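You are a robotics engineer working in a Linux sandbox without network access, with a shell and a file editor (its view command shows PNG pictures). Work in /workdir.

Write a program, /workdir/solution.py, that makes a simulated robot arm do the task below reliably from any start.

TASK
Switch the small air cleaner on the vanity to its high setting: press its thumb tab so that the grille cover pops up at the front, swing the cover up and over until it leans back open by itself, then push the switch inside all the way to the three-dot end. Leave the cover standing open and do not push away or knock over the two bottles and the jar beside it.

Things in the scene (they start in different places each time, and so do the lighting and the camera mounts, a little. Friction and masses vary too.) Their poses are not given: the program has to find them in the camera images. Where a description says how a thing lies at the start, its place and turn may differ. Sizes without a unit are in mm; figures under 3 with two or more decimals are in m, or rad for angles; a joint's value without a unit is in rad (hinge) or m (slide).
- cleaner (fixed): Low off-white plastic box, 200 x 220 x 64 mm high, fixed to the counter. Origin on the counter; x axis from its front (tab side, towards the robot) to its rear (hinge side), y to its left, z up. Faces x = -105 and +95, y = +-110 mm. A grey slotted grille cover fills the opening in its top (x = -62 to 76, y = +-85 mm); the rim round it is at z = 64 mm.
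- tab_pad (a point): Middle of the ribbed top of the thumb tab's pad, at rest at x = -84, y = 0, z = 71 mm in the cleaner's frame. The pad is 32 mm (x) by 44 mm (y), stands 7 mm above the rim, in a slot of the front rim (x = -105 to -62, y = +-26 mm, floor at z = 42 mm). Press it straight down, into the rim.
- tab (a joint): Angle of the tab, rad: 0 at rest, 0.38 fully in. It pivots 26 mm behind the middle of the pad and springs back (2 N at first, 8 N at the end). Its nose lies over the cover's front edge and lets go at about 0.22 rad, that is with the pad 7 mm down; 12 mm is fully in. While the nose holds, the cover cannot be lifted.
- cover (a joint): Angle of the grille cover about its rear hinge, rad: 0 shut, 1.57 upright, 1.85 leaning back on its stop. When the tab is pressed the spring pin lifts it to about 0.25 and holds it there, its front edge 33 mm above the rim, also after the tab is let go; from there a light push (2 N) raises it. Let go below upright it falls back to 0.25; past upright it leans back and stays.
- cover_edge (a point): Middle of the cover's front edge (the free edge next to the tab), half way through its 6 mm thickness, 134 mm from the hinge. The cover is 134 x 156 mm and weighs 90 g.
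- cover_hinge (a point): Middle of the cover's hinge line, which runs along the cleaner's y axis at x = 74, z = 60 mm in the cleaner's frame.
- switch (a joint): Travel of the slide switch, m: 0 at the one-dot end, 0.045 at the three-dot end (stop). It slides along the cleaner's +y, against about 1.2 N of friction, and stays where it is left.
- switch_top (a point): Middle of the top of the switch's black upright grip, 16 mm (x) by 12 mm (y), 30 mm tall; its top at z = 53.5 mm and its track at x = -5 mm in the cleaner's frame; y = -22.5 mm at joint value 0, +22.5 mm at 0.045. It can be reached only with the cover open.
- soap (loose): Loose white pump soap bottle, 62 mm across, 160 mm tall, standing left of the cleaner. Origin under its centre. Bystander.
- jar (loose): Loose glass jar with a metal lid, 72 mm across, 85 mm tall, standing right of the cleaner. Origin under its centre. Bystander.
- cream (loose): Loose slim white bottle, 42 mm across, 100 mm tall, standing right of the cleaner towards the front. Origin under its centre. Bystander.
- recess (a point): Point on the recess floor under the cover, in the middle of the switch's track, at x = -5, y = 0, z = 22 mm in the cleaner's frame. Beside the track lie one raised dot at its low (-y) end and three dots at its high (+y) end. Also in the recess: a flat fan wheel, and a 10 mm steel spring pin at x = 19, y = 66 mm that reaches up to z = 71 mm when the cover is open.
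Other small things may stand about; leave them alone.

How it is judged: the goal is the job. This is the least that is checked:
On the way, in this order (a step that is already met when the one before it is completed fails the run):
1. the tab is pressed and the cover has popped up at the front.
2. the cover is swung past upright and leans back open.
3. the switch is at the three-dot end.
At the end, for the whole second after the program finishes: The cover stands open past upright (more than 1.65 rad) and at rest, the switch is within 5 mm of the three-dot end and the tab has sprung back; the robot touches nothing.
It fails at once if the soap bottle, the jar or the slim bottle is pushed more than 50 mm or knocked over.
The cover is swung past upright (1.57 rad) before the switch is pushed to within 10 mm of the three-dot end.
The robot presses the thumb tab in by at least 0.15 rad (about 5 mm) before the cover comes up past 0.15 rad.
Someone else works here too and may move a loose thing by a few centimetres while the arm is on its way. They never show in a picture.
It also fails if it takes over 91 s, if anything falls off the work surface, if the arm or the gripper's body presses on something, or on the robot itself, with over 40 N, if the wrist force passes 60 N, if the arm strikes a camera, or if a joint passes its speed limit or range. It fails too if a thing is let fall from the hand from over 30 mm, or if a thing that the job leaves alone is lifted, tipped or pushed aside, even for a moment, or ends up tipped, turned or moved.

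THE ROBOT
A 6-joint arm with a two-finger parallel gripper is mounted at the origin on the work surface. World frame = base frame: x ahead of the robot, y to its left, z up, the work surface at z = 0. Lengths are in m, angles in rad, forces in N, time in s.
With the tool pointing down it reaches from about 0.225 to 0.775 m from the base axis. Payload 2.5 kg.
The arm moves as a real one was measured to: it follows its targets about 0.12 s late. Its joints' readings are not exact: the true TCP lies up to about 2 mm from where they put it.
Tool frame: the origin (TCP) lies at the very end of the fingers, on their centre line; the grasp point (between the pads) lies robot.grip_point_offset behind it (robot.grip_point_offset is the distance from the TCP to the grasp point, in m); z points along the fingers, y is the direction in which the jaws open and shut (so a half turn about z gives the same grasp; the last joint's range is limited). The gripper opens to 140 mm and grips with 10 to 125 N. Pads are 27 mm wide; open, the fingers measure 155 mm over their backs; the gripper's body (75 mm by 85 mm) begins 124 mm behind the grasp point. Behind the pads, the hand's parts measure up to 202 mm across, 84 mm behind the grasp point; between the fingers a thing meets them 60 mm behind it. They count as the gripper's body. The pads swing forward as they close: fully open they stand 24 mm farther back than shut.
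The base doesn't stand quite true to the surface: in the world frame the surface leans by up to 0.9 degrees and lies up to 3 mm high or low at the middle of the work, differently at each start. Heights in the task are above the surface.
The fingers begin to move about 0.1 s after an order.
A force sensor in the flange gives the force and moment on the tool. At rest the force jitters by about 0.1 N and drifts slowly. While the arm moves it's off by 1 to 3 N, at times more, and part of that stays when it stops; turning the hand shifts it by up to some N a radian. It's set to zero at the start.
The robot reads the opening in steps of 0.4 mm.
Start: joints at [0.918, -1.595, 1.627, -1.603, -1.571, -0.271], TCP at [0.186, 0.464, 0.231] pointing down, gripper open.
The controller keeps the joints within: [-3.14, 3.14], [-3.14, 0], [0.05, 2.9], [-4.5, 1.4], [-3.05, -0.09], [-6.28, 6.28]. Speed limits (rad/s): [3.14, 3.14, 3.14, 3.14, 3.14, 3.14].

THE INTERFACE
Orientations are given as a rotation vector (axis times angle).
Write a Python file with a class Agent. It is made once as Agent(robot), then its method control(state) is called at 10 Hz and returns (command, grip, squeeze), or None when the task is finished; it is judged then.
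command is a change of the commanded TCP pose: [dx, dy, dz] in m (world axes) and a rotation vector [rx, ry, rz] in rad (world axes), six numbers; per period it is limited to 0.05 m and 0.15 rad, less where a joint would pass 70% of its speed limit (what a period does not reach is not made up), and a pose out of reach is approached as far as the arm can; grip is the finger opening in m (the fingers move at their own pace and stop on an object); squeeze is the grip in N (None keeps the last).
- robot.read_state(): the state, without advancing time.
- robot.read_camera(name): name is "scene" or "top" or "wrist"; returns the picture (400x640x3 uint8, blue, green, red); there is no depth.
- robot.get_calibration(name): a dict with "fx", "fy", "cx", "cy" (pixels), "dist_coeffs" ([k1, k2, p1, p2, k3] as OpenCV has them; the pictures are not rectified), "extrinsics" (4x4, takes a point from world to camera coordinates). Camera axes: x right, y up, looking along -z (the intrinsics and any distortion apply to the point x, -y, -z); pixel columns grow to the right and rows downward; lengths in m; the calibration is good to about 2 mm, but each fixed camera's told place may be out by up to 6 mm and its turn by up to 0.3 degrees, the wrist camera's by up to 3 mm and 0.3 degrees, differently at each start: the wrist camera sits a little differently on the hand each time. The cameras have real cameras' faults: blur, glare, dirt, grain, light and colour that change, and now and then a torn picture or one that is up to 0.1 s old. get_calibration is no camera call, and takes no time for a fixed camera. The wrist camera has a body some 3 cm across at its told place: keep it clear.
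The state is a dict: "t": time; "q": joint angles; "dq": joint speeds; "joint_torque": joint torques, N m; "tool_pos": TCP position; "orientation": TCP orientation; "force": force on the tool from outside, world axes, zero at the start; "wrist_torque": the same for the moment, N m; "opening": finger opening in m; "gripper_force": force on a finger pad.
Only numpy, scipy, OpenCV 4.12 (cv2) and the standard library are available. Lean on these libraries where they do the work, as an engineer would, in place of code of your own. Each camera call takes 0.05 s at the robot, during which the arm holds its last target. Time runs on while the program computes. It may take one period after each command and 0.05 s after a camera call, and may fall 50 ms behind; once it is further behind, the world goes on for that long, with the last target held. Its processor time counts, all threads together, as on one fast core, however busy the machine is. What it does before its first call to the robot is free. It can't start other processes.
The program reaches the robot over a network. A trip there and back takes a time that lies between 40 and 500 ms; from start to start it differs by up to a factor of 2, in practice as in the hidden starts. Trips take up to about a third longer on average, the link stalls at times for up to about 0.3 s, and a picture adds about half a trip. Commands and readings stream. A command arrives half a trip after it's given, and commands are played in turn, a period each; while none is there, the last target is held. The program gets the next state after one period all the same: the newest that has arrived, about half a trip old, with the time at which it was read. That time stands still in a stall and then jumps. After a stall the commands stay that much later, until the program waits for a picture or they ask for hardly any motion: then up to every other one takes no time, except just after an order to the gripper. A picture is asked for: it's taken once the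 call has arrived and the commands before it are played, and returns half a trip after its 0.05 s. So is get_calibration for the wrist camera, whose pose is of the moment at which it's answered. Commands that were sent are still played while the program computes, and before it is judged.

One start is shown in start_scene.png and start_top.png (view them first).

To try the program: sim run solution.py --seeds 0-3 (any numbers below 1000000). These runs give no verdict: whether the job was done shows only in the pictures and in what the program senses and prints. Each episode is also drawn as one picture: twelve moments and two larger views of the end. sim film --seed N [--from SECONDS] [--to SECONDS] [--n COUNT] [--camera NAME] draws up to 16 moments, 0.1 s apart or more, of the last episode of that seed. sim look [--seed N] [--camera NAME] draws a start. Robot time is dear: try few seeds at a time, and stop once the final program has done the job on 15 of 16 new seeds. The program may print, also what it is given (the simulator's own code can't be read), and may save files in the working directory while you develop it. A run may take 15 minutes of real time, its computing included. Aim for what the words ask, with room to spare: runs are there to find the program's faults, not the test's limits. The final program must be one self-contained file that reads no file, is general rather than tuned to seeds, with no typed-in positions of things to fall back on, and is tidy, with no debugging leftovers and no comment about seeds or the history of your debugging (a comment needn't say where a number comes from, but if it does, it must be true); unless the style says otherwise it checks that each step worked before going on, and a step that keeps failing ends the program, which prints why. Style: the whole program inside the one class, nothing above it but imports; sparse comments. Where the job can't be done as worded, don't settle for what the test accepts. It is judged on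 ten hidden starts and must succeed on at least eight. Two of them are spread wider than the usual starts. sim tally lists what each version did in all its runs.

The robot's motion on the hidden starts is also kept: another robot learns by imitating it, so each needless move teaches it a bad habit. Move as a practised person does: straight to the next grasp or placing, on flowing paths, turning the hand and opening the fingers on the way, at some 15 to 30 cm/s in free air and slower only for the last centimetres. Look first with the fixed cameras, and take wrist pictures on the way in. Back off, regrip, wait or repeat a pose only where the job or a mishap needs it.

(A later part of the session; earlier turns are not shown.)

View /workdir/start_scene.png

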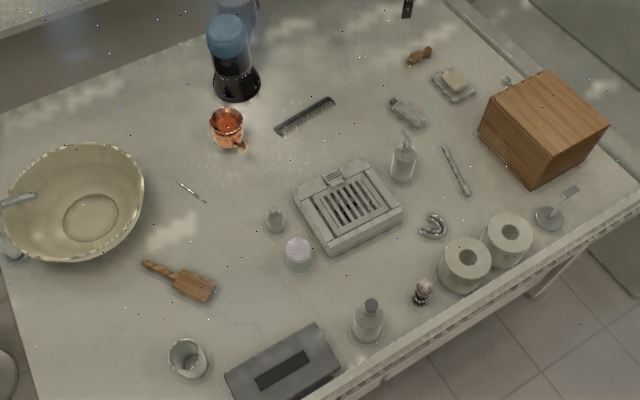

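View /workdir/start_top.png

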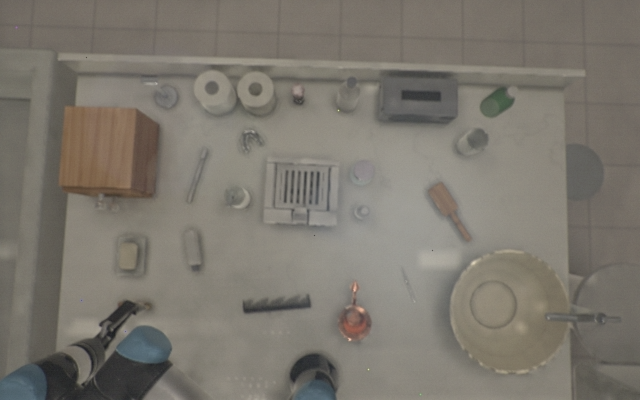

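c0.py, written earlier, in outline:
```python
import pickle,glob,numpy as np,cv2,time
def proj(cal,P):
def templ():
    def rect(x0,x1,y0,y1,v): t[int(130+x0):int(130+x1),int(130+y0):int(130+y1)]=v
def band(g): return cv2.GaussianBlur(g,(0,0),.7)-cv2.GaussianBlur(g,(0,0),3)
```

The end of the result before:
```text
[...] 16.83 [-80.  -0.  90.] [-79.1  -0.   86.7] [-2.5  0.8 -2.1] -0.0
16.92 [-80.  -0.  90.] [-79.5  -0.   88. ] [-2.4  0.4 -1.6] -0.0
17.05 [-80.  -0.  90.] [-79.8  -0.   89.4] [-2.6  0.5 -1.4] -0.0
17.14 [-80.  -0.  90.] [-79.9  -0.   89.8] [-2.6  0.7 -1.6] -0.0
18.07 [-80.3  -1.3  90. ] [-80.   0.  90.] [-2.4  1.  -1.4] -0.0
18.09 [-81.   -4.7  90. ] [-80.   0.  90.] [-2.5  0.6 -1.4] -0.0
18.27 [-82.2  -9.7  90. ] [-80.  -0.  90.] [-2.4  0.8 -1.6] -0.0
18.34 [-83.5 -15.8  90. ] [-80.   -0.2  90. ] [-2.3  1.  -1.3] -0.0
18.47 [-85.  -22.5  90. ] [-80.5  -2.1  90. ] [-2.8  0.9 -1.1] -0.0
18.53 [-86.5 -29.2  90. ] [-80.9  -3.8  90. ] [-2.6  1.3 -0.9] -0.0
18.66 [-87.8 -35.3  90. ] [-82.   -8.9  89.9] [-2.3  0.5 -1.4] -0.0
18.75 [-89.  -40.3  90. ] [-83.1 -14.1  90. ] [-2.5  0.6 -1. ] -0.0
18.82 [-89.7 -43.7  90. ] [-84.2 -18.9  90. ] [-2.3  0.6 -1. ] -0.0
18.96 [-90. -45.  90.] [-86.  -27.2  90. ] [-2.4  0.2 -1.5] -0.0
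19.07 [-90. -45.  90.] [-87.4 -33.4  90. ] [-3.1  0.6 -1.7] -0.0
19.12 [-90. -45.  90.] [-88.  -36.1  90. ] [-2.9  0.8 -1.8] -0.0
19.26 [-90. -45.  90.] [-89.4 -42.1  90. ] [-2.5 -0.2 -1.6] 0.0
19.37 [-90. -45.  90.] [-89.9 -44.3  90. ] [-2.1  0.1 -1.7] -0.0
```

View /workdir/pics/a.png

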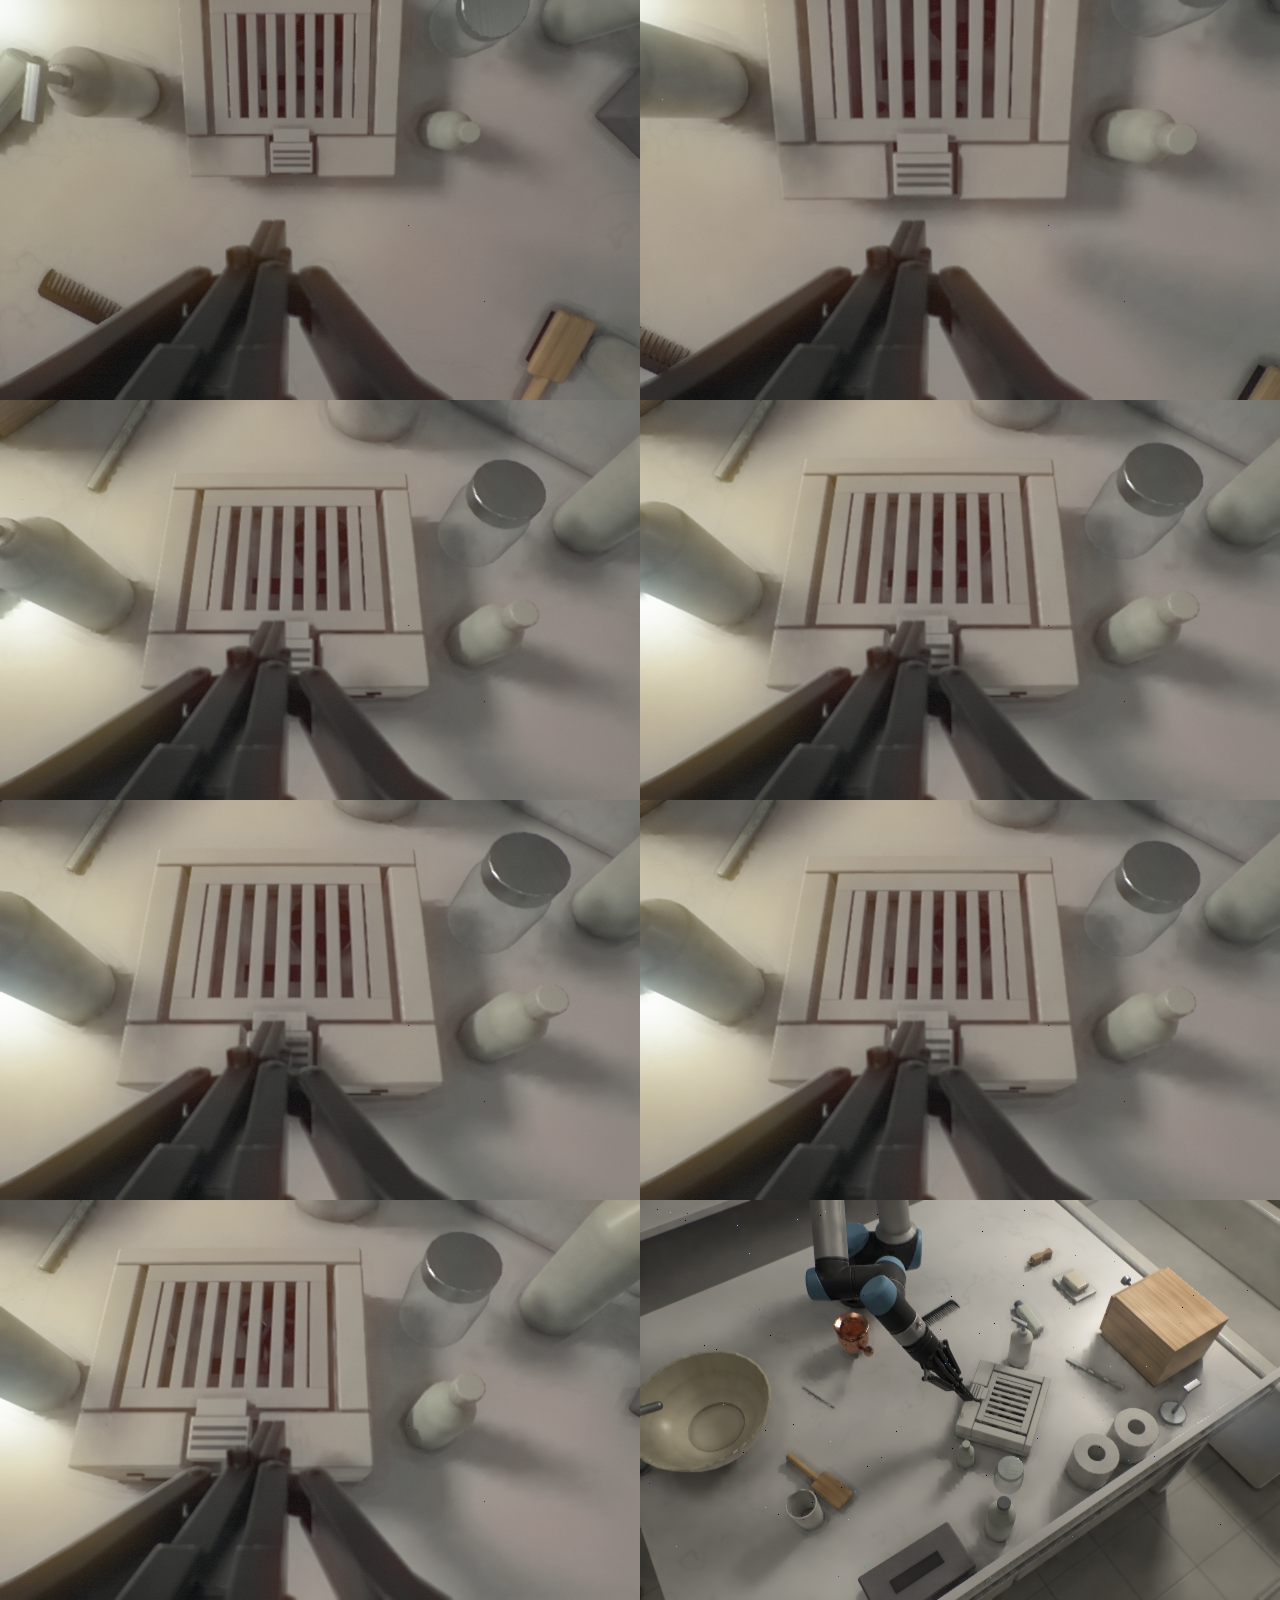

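```bash
cd /workdir; cp data/p1.pkl data/p1a.pkl; cat > v1.py <<'E'
import pickle,numpy as np,cv2
from c0 import proj
from scipy.spatial.transform import Rotation as R
log,pics,e=pickle.load(open('data/p1a.pkl','rb'));Rc=R.from_euler('z',e[1],degrees=True);o=np.array([e[2],e[3],0])
out=[]
for k in(0,1,2,6):
    X,Y=np.meshgrid(np.arange(.12,-.13,-.00033333),np.arange(.125,-.125,-.00033333),indexing='ij')
    P=Rc.apply(np.stack([X,Y,X*0+.064],-1).reshape(-1,3))+o
    uv=proj(pics[k][1],P).reshape(X.shape+(2,)).astype(np.float32)
    im=cv2.convertScaleAbs(cv2.remap(pics[k][0],uv[...,0],uv[...,1],cv2.INTER_CUBIC),alpha=1.5)
    for i in range(0,750,30):
        cv2.line(im,(i+15,0),(i+15,6),(0,0,255));cv2.line(im,(0,i),(6,i),(0,0,255))
    out.append(im[:750,:750])
cv2.imwrite('pics/a.png',np.vstack([np.hstack(out[:2]),np.hstack(out[2:])]))
cv2.imwrite('pics/b.png',np.hstack([cv2.resize(cv2.convertScaleAbs(pics[k][0][110:290,200:360],alpha=1.6),None,fx=5,fy=5,interpolation=2) for k in(1,0)]))
E
python3 v1.py
```

View /workdir/pics/a.png

View /workdir/pics/b.png

View /workdir/pics/film_5_1.png

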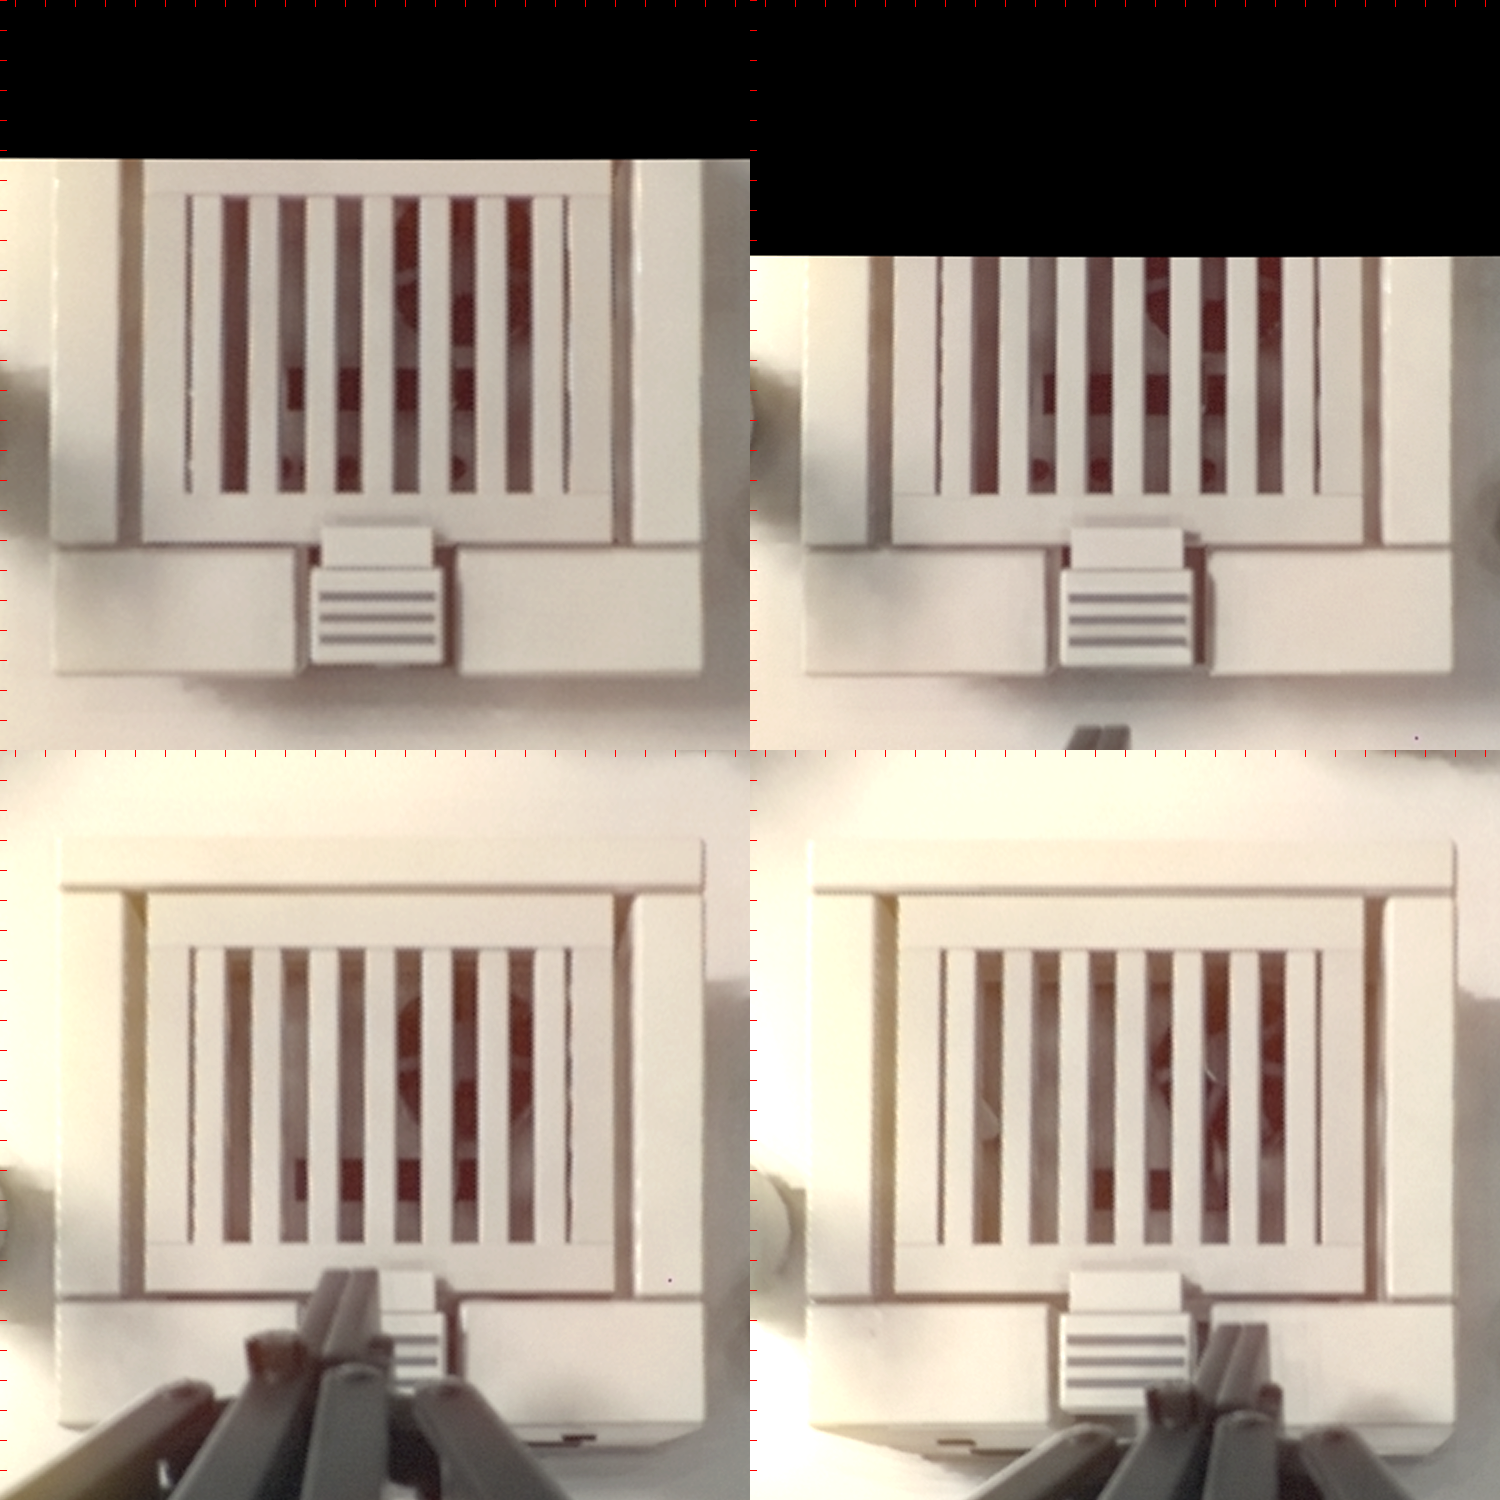

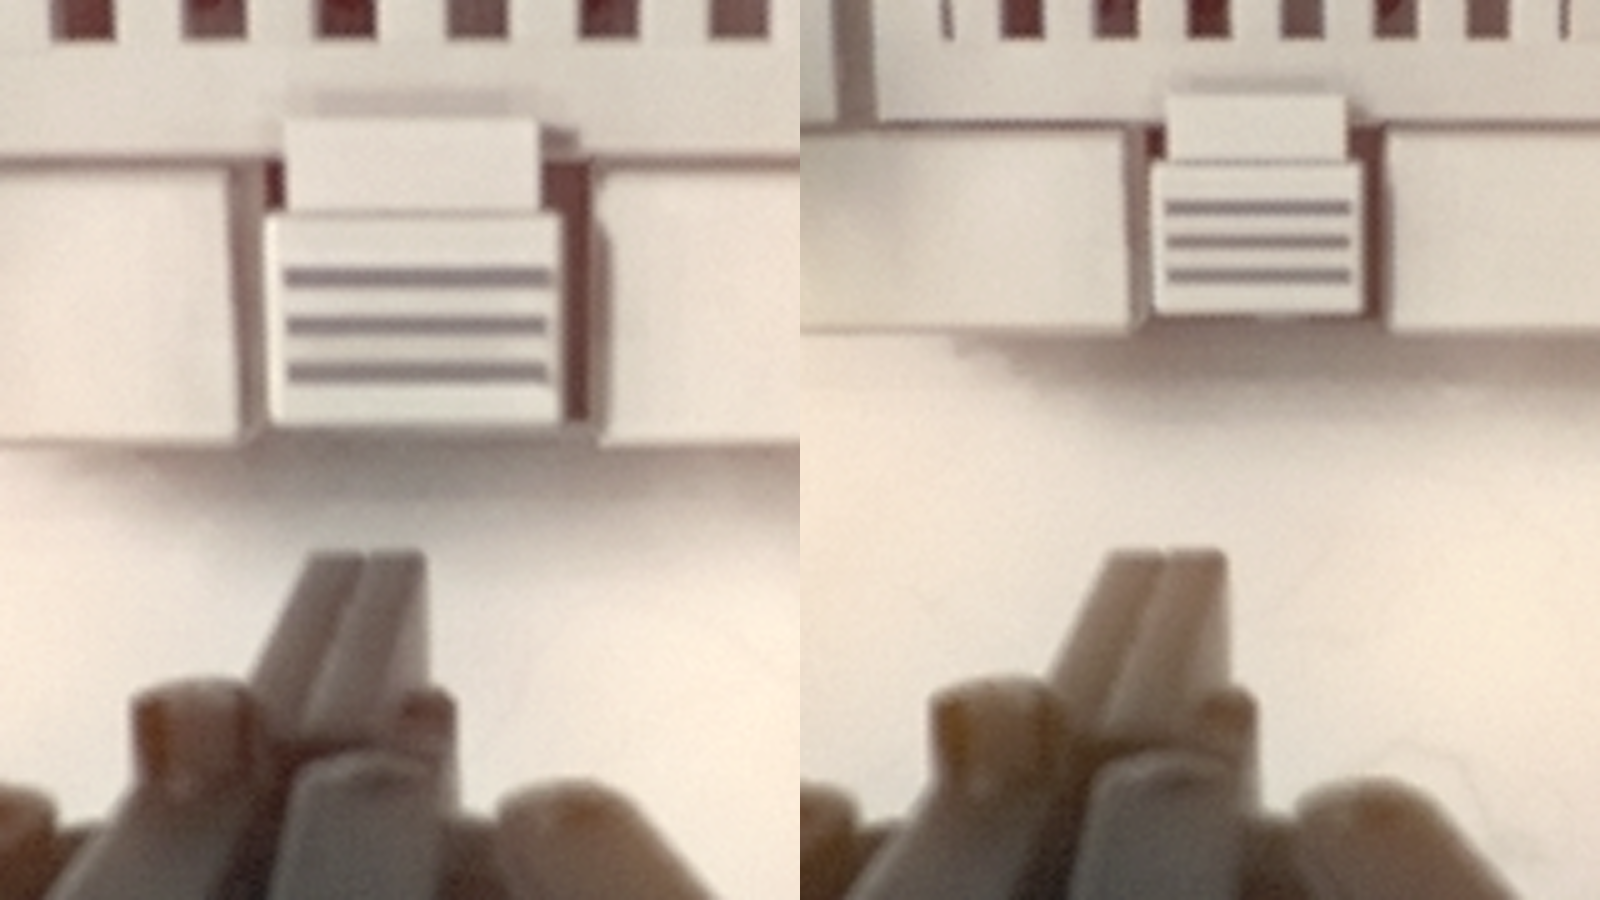

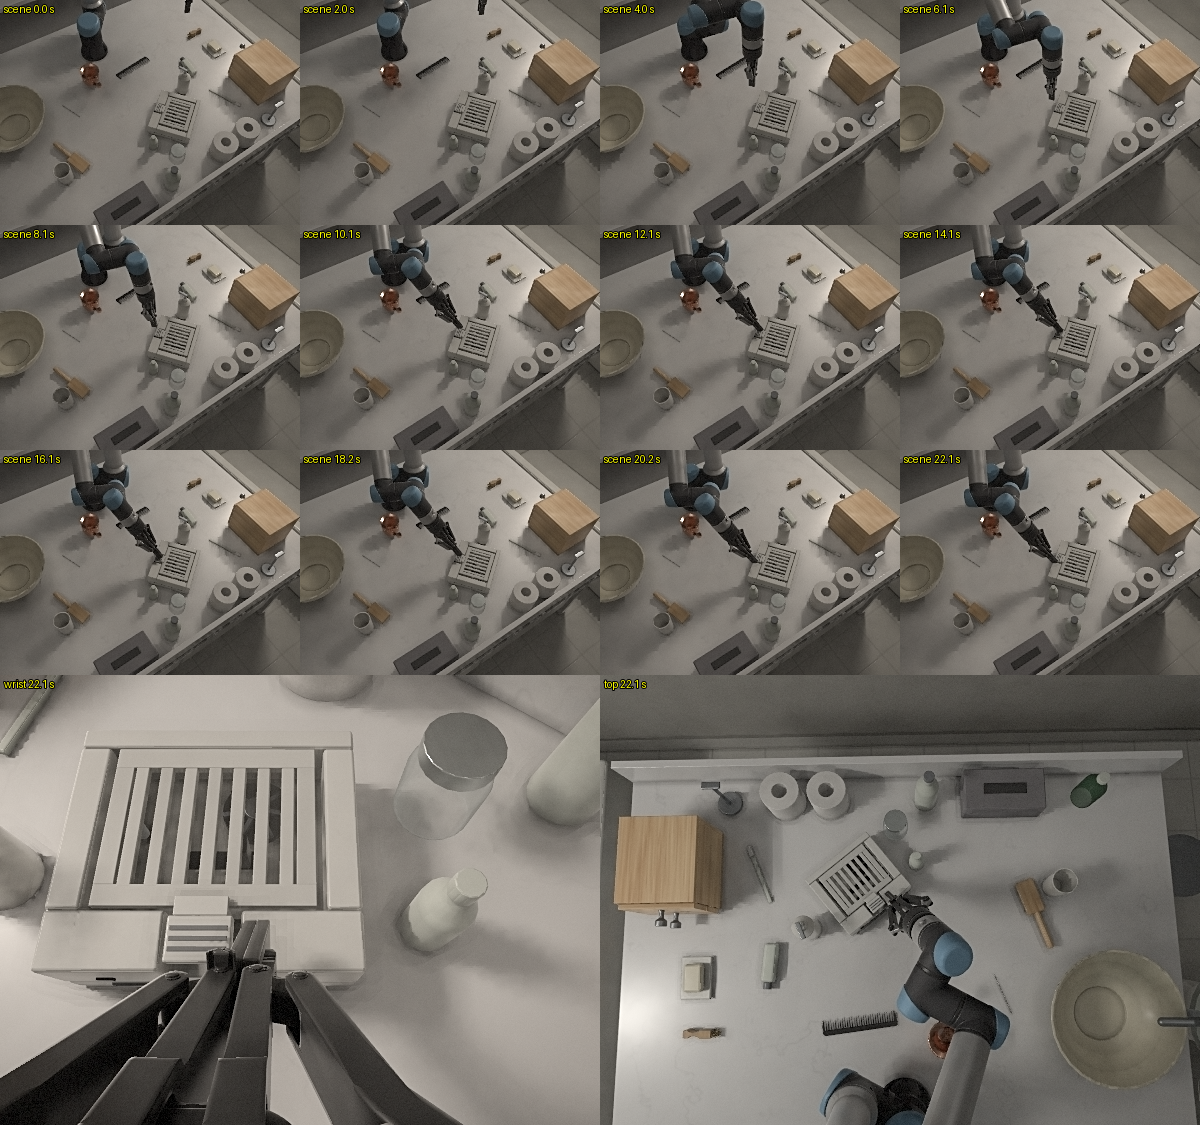

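```bash
cd /workdir; cat > f1.py <<'E'
import pickle,numpy as np,cv2,glob
from c0 import proj
from scipy.spatial.transform import Rotation as R
from scipy.optimize import least_squares
np.set_printoptions(precision=2,suppress=True,linewidth=150)
def edges(segs,step=6):
    P,T,N,I=[],[],[],[]
    for i,(a,b,n) in enumerate(segs):
        a,b=np.array(a,float),np.array(b,float);L=np.linalg.norm(b-a);k=max(2,int(L/step))
        for u in np.linspace(0,1,k):P.append(a+u*(b-a));T.append((b-a)/L);N.append(n);I.append(i)
    return np.array(P)/1e3,np.array(T),np.array(N,float),np.array(I)
segs=[]
for y in np.arange(-47.5,48,19):
    for s in(-1,1): segs.append(((-38,y+s*4.5,64),(50,y+s*4.5,64),(0,-s,0)))
for y in np.arange(-47.5,48,19): segs.append(((-44,y-2,64),(-44,y+2,64),(1,0,0)))
for y in np.arange(-47.5,48,19): segs.append(((55,y-2,64),(55,y+2,64),(-1,0,0)))
for s in(-1,1):
    segs.append(((-54,s*78,64),(68,s*78,64),(0,s,0)))
    segs.append(((-60,s*32,64),(-60,s*74,64),(-1,0,0)))
    segs.append(((-62,s*32,64),(-62,s*104,64),(1,0,0)))
    segs.append(((-54,s*85,64),(68,s*85,64),(0,-s,0)))
P,T,N,I=edges(segs)
def meas(g,f,P,T,N,w):
    u=f(P);t=f(P+T*1e-3)-u;n=f(P+N*1e-3)-u
    m=t[:,::-1]*[1,-1];m/=np.linalg.norm(m,axis=1)[:,None];m*=np.sign((m*n).sum(1))[:,None]
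    s=np.arange(-w-.5,w+.51,.25);q=(u[:,None]+m[:,None]*s[:,None]).astype(np.float32)
    pr=cv2.remap(g,q[...,0],q[...,1],cv2.INTER_CUBIC);d=pr[:,:-4]-pr[:,4:];s=s[2:-2]
    wt=np.maximum(d-.7*d.max(1)[:,None],0)+1e-9
    off=(wt*s).sum(1)/wt.sum(1)
    return u+m*off[:,None],m,d.max(1)
if __name__=='__main__':
  log,pics,e=pickle.load(open('data/p1a.pkl','rb'))
  for k in(0,2,3,4,5,6):
    im,cal,st=pics[k];g=cv2.GaussianBlur(cv2.cvtColor(im,6).astype(np.float32),(0,0),.7)
    x=np.array([e[2],e[3],0,0,0,np.radians(e[1])])
    W=lambda x,P:(R.from_rotvec([x[3],x[4],0])*R.from_euler('z',x[5])).apply(P-[0,0,.064])+x[:3]+[0,0,.064]
    for w in(5,3,2,2):
        q,m,s=meas(g,lambda P:proj(cal,W(x,P)),P,T,N,w);ok=s>3
        fr=lambda x:((proj(cal,W(x,P))-q)*m).sum(1)
        x=least_squares(lambda x:np.r_[fr(x)[ok],x[3:5]*30],x,loss='cauchy',f_scale=.5,x_scale=.01).x
    print(k,x[:3]*1e3,np.degrees(x[3:]),np.median(abs(fr(x))),ok.mean())
    print('   ',np.array([np.median(fr(x)[I==i]) for i in range(len(segs))]))
  Tt=np.eye(4);Tt[:3,:3]=R.from_rotvec(st['orientation']).as_matrix();Tt[:3,3]=st['tool_pos']
  c=dict(cal,extrinsics=cal['extrinsics']@Tt);print(proj(c,np.array([[.0135,-.0075,0],[.0135,.0075,0],[-.0135,.0075,0],[.0135,-.0075,-.05]])))
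  D=[pickle.load(open(f,'rb')) for f in sorted(glob.glob('data/p0*'))]
  cv2.imwrite('pics/a.png',np.vstack([cv2.resize(d['wrist'][215:],None,fx=2,fy=2) for d in D]))
  b=cv2.resize(cv2.convertScaleAbs(pics[0][0][200:],alpha=1.6),None,fx=3,fy=3,interpolation=2)[:,:1500]
  cv2.imwrite('pics/b.png',b)
E
python3 f1.py
```

View /workdir/pics/a.png

View /workdir/pics/b.png

```text
0 [615.69 123.76   0.41] [ 0.34  0.85 38.95] 0.18424595346804248 0.9935483870967742
    [-0.46  0.05 -0.24 -0.17 -0.11 -0.22 -0.1  -0.04  0.16 -0.01  0.09 -0.32 -0.17 -0.2  -0.11 -0.22 -0.2  -0.17  0.3   0.21  0.22  0.29  0.14  0.05
  0.06  0.06  1.21  0.07  0.15  0.02  0.97  1.05]
2 [616.13 123.23  -0.59] [ 0.2   0.61 38.95] 0.2459195969851447 1.0
    [-0.55 -0.07 -0.26 -0.2  -0.1  -0.16 -0.09 -0.1   0.27  0.16  0.19 -0.02 -0.66 -0.46 -0.4  -0.38 -0.26 -0.26  0.45  0.3   0.21  0.13  0.07 -0.07
 -0.29  0.19  1.28 -0.33  0.24 -0.23  1.66  1.22]
3 [616.04 123.37  -0.74] [ 0.17  0.66 38.96] 0.25213297008456176 1.0
    [-0.62 -0.12 -0.22 -0.16 -0.07 -0.33 -0.04  0.03  0.27  0.18  0.24  0.04 -0.74 -0.58 -0.48 -0.46 -0.25 -0.2   0.4   0.26  0.16  0.08 -0.01 -0.11
 -0.4   0.2   1.39 -0.62  0.19 -0.19  1.72  1.24]
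4 [615.96 123.51  -1.02] [ 0.32  0.55 38.96] 0.27895454599132974 1.0
    [-0.62 -0.19 -0.19 -0.12 -0.02 -0.29 -0.05  0.16  0.34  0.22  0.27  0.07 -0.95 -0.79 -0.69 -0.54 -0.37 -0.33  0.49  0.34  0.21  0.08 -0.04 -0.15
 -0.43  0.25  1.3  -0.71  0.19 -0.22  1.75  1.35]
5 [616.06 123.3   -0.67] [ 0.21  0.64 38.96] 0.24887678632832838 1.0
    [-0.65 -0.15 -0.21 -0.19 -0.08 -0.35 -0.04 -0.05  0.25  0.19  0.25 -0.   -0.73 -0.54 -0.48 -0.32 -0.23 -0.19  0.43  0.34  0.2   0.08  0.02 -0.17
 -0.34  0.21  1.52 -0.67  0.21 -0.23  1.77  1.29]
6 [615.61 122.57   0.17] [-0.46  0.65 38.93] 0.19962928041247324 1.0
    [-0.32  0.01 -0.03 -0.12  0.02  0.04  0.05  0.22  0.47  0.15  0.47  0.04 -0.48 -0.42 -0.29 -0.34 -0.26 -0.25  0.06  0.05  0.09  0.13  0.1   0.11
  0.02  0.04  1.51  0.12  0.18 -0.03  1.77  1.16]
[[264.64 216.61]
 [288.14 216.63]
 [288.77 256.3 ]
 [251.87 242.94]]
```

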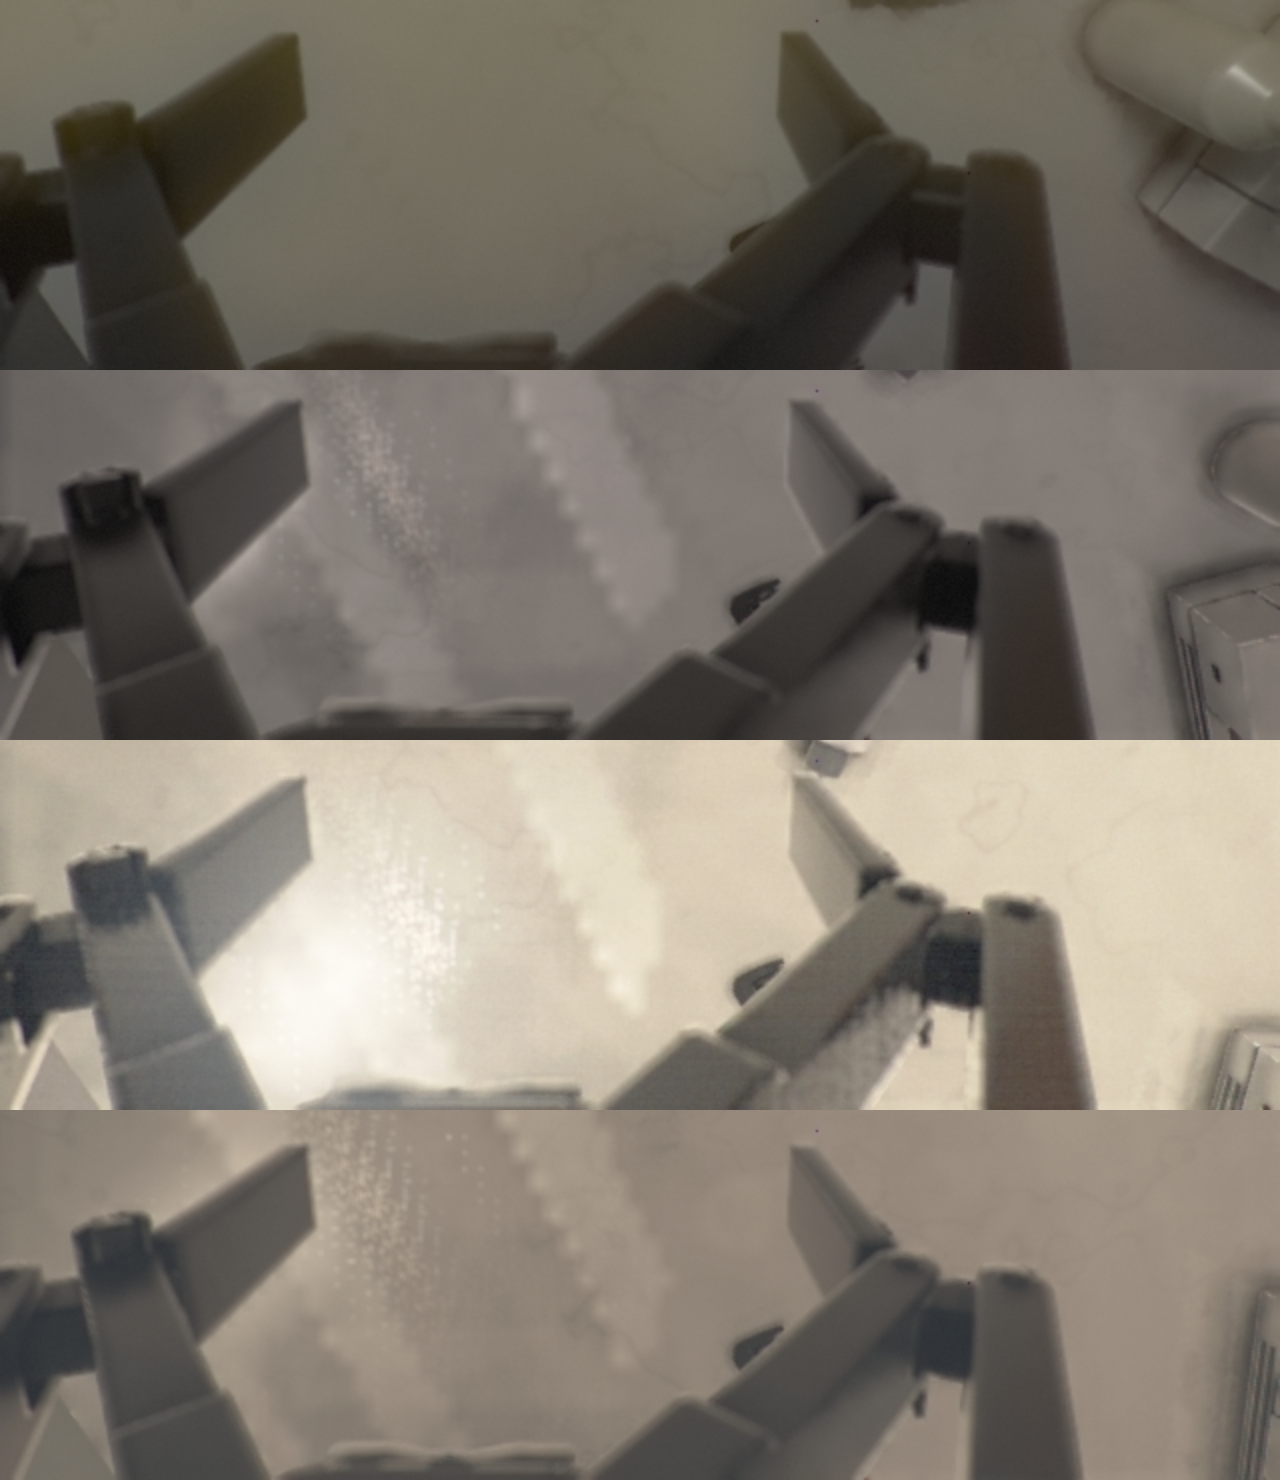

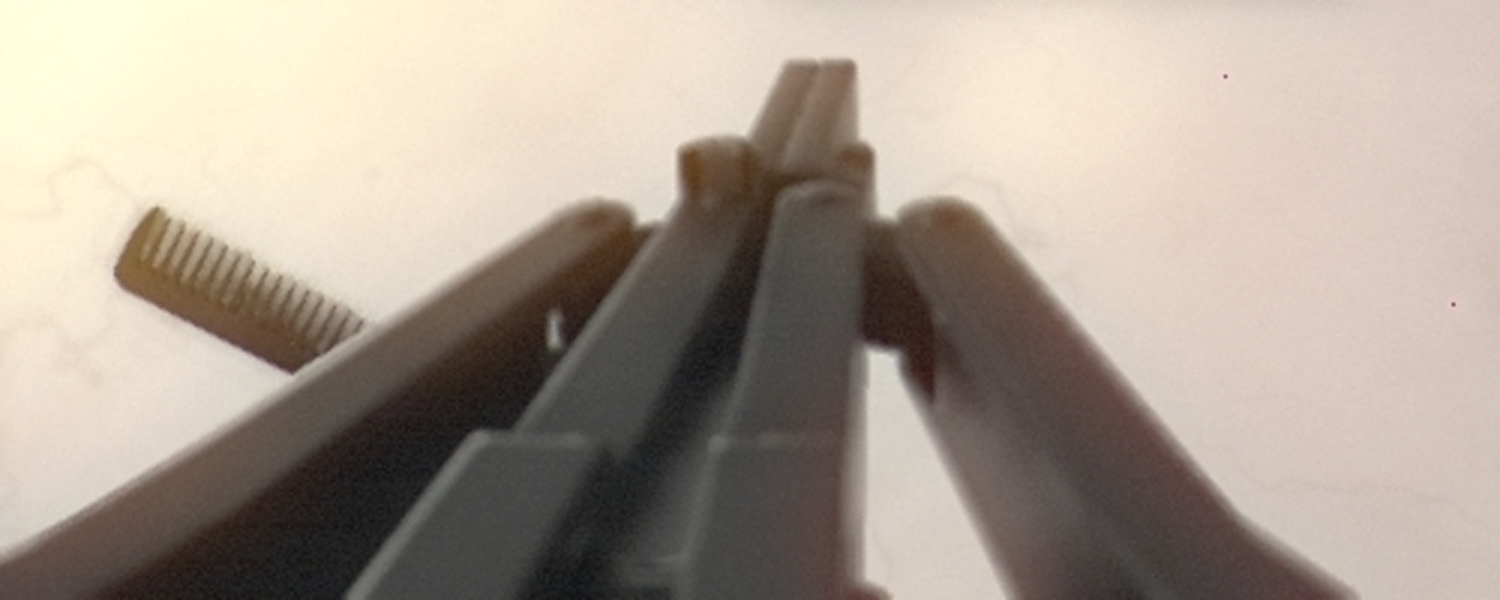

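```bash
cd /workdir; cat > f2.py <<'E'
from f1 import *
segs=[]
for s in(-1,1):
    segs+=[((-11,70*s,-24),(11,70*s,-24),(0,s,0)),((-13.5,70*s,-27),(-13.5,70*s,-45),(1,0,0)),((13.5,77.5*s,-27),(13.5,77.5*s,-55),(0,-s,0)),((13.5,72*s,-24),(13.5,75.5*s,-24),(-1,0,0))]
P,T,N,I=edges(segs,2)
out=[]
for f in sorted(glob.glob('data/p0*')):
    d=pickle.load(open(f,'rb'));st=d['st'];cal=d['wrist_cal']
    Tt=np.eye(4);Tt[:3,:3]=R.from_rotvec(st['orientation']).as_matrix();Tt[:3,3]=st['tool_pos']
    c=dict(cal,extrinsics=cal['extrinsics']@Tt);g=cv2.GaussianBlur(cv2.cvtColor(d['wrist'],6).astype(np.float32),(0,0),.7)
    x=np.zeros(3)
    for w in(8,4,2,2):
        q,m,s=meas(g,lambda P:proj(c,P+x),P,T,N,w)
        fr=lambda x:((proj(c,P+x)-q)*m).sum(1)
        x=least_squares(fr,x,loss='cauchy',f_scale=.5,x_scale=.01).x
    print(x*1e3,np.array([np.median(fr(x)[I==i]) for i in range(len(segs))]),proj(c,np.array([[.0135,-.0075,0],[.0135,.0075,0]])+x).ravel())
    im=cv2.resize(d['wrist'][215:300,90:470],None,fx=4,fy=4,interpolation=2)
    for u in proj(c,P+x):cv2.circle(im,tuple(((u-[90,215]+.5)*4).astype(int)),1,(0,0,255))
    out.append(im)
cv2.imwrite('pics/a.png',np.vstack(out))
E
python3 f2.py
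```

View /workdir/pics/a.png

```text
[-2.05 -2.2   0.19] [-0.04 -0.39 -1.15 -0.65  0.1  -0.56 -0.04  0.43] [261.37 219.6  284.79 219.62]
[-1.6   0.13 -3.11] [-0.16 -1.75 -1.2   0.95  0.13 -1.96  0.04  1.41] [264.28 220.35 288.05 220.37]
[-3.19  0.61 -2.64] [ 0.04 -0.52 -2.47 -0.24 -0.08 -1.68 -0.27  0.32] [265.24 222.58 288.93 222.6 ]
[-3.91  0.59 -0.12] [ 0.   -1.84 -0.04  1.02 -0.16 -1.85 -0.17  0.9 ] [265.74 222.54 289.15 222.56]
```

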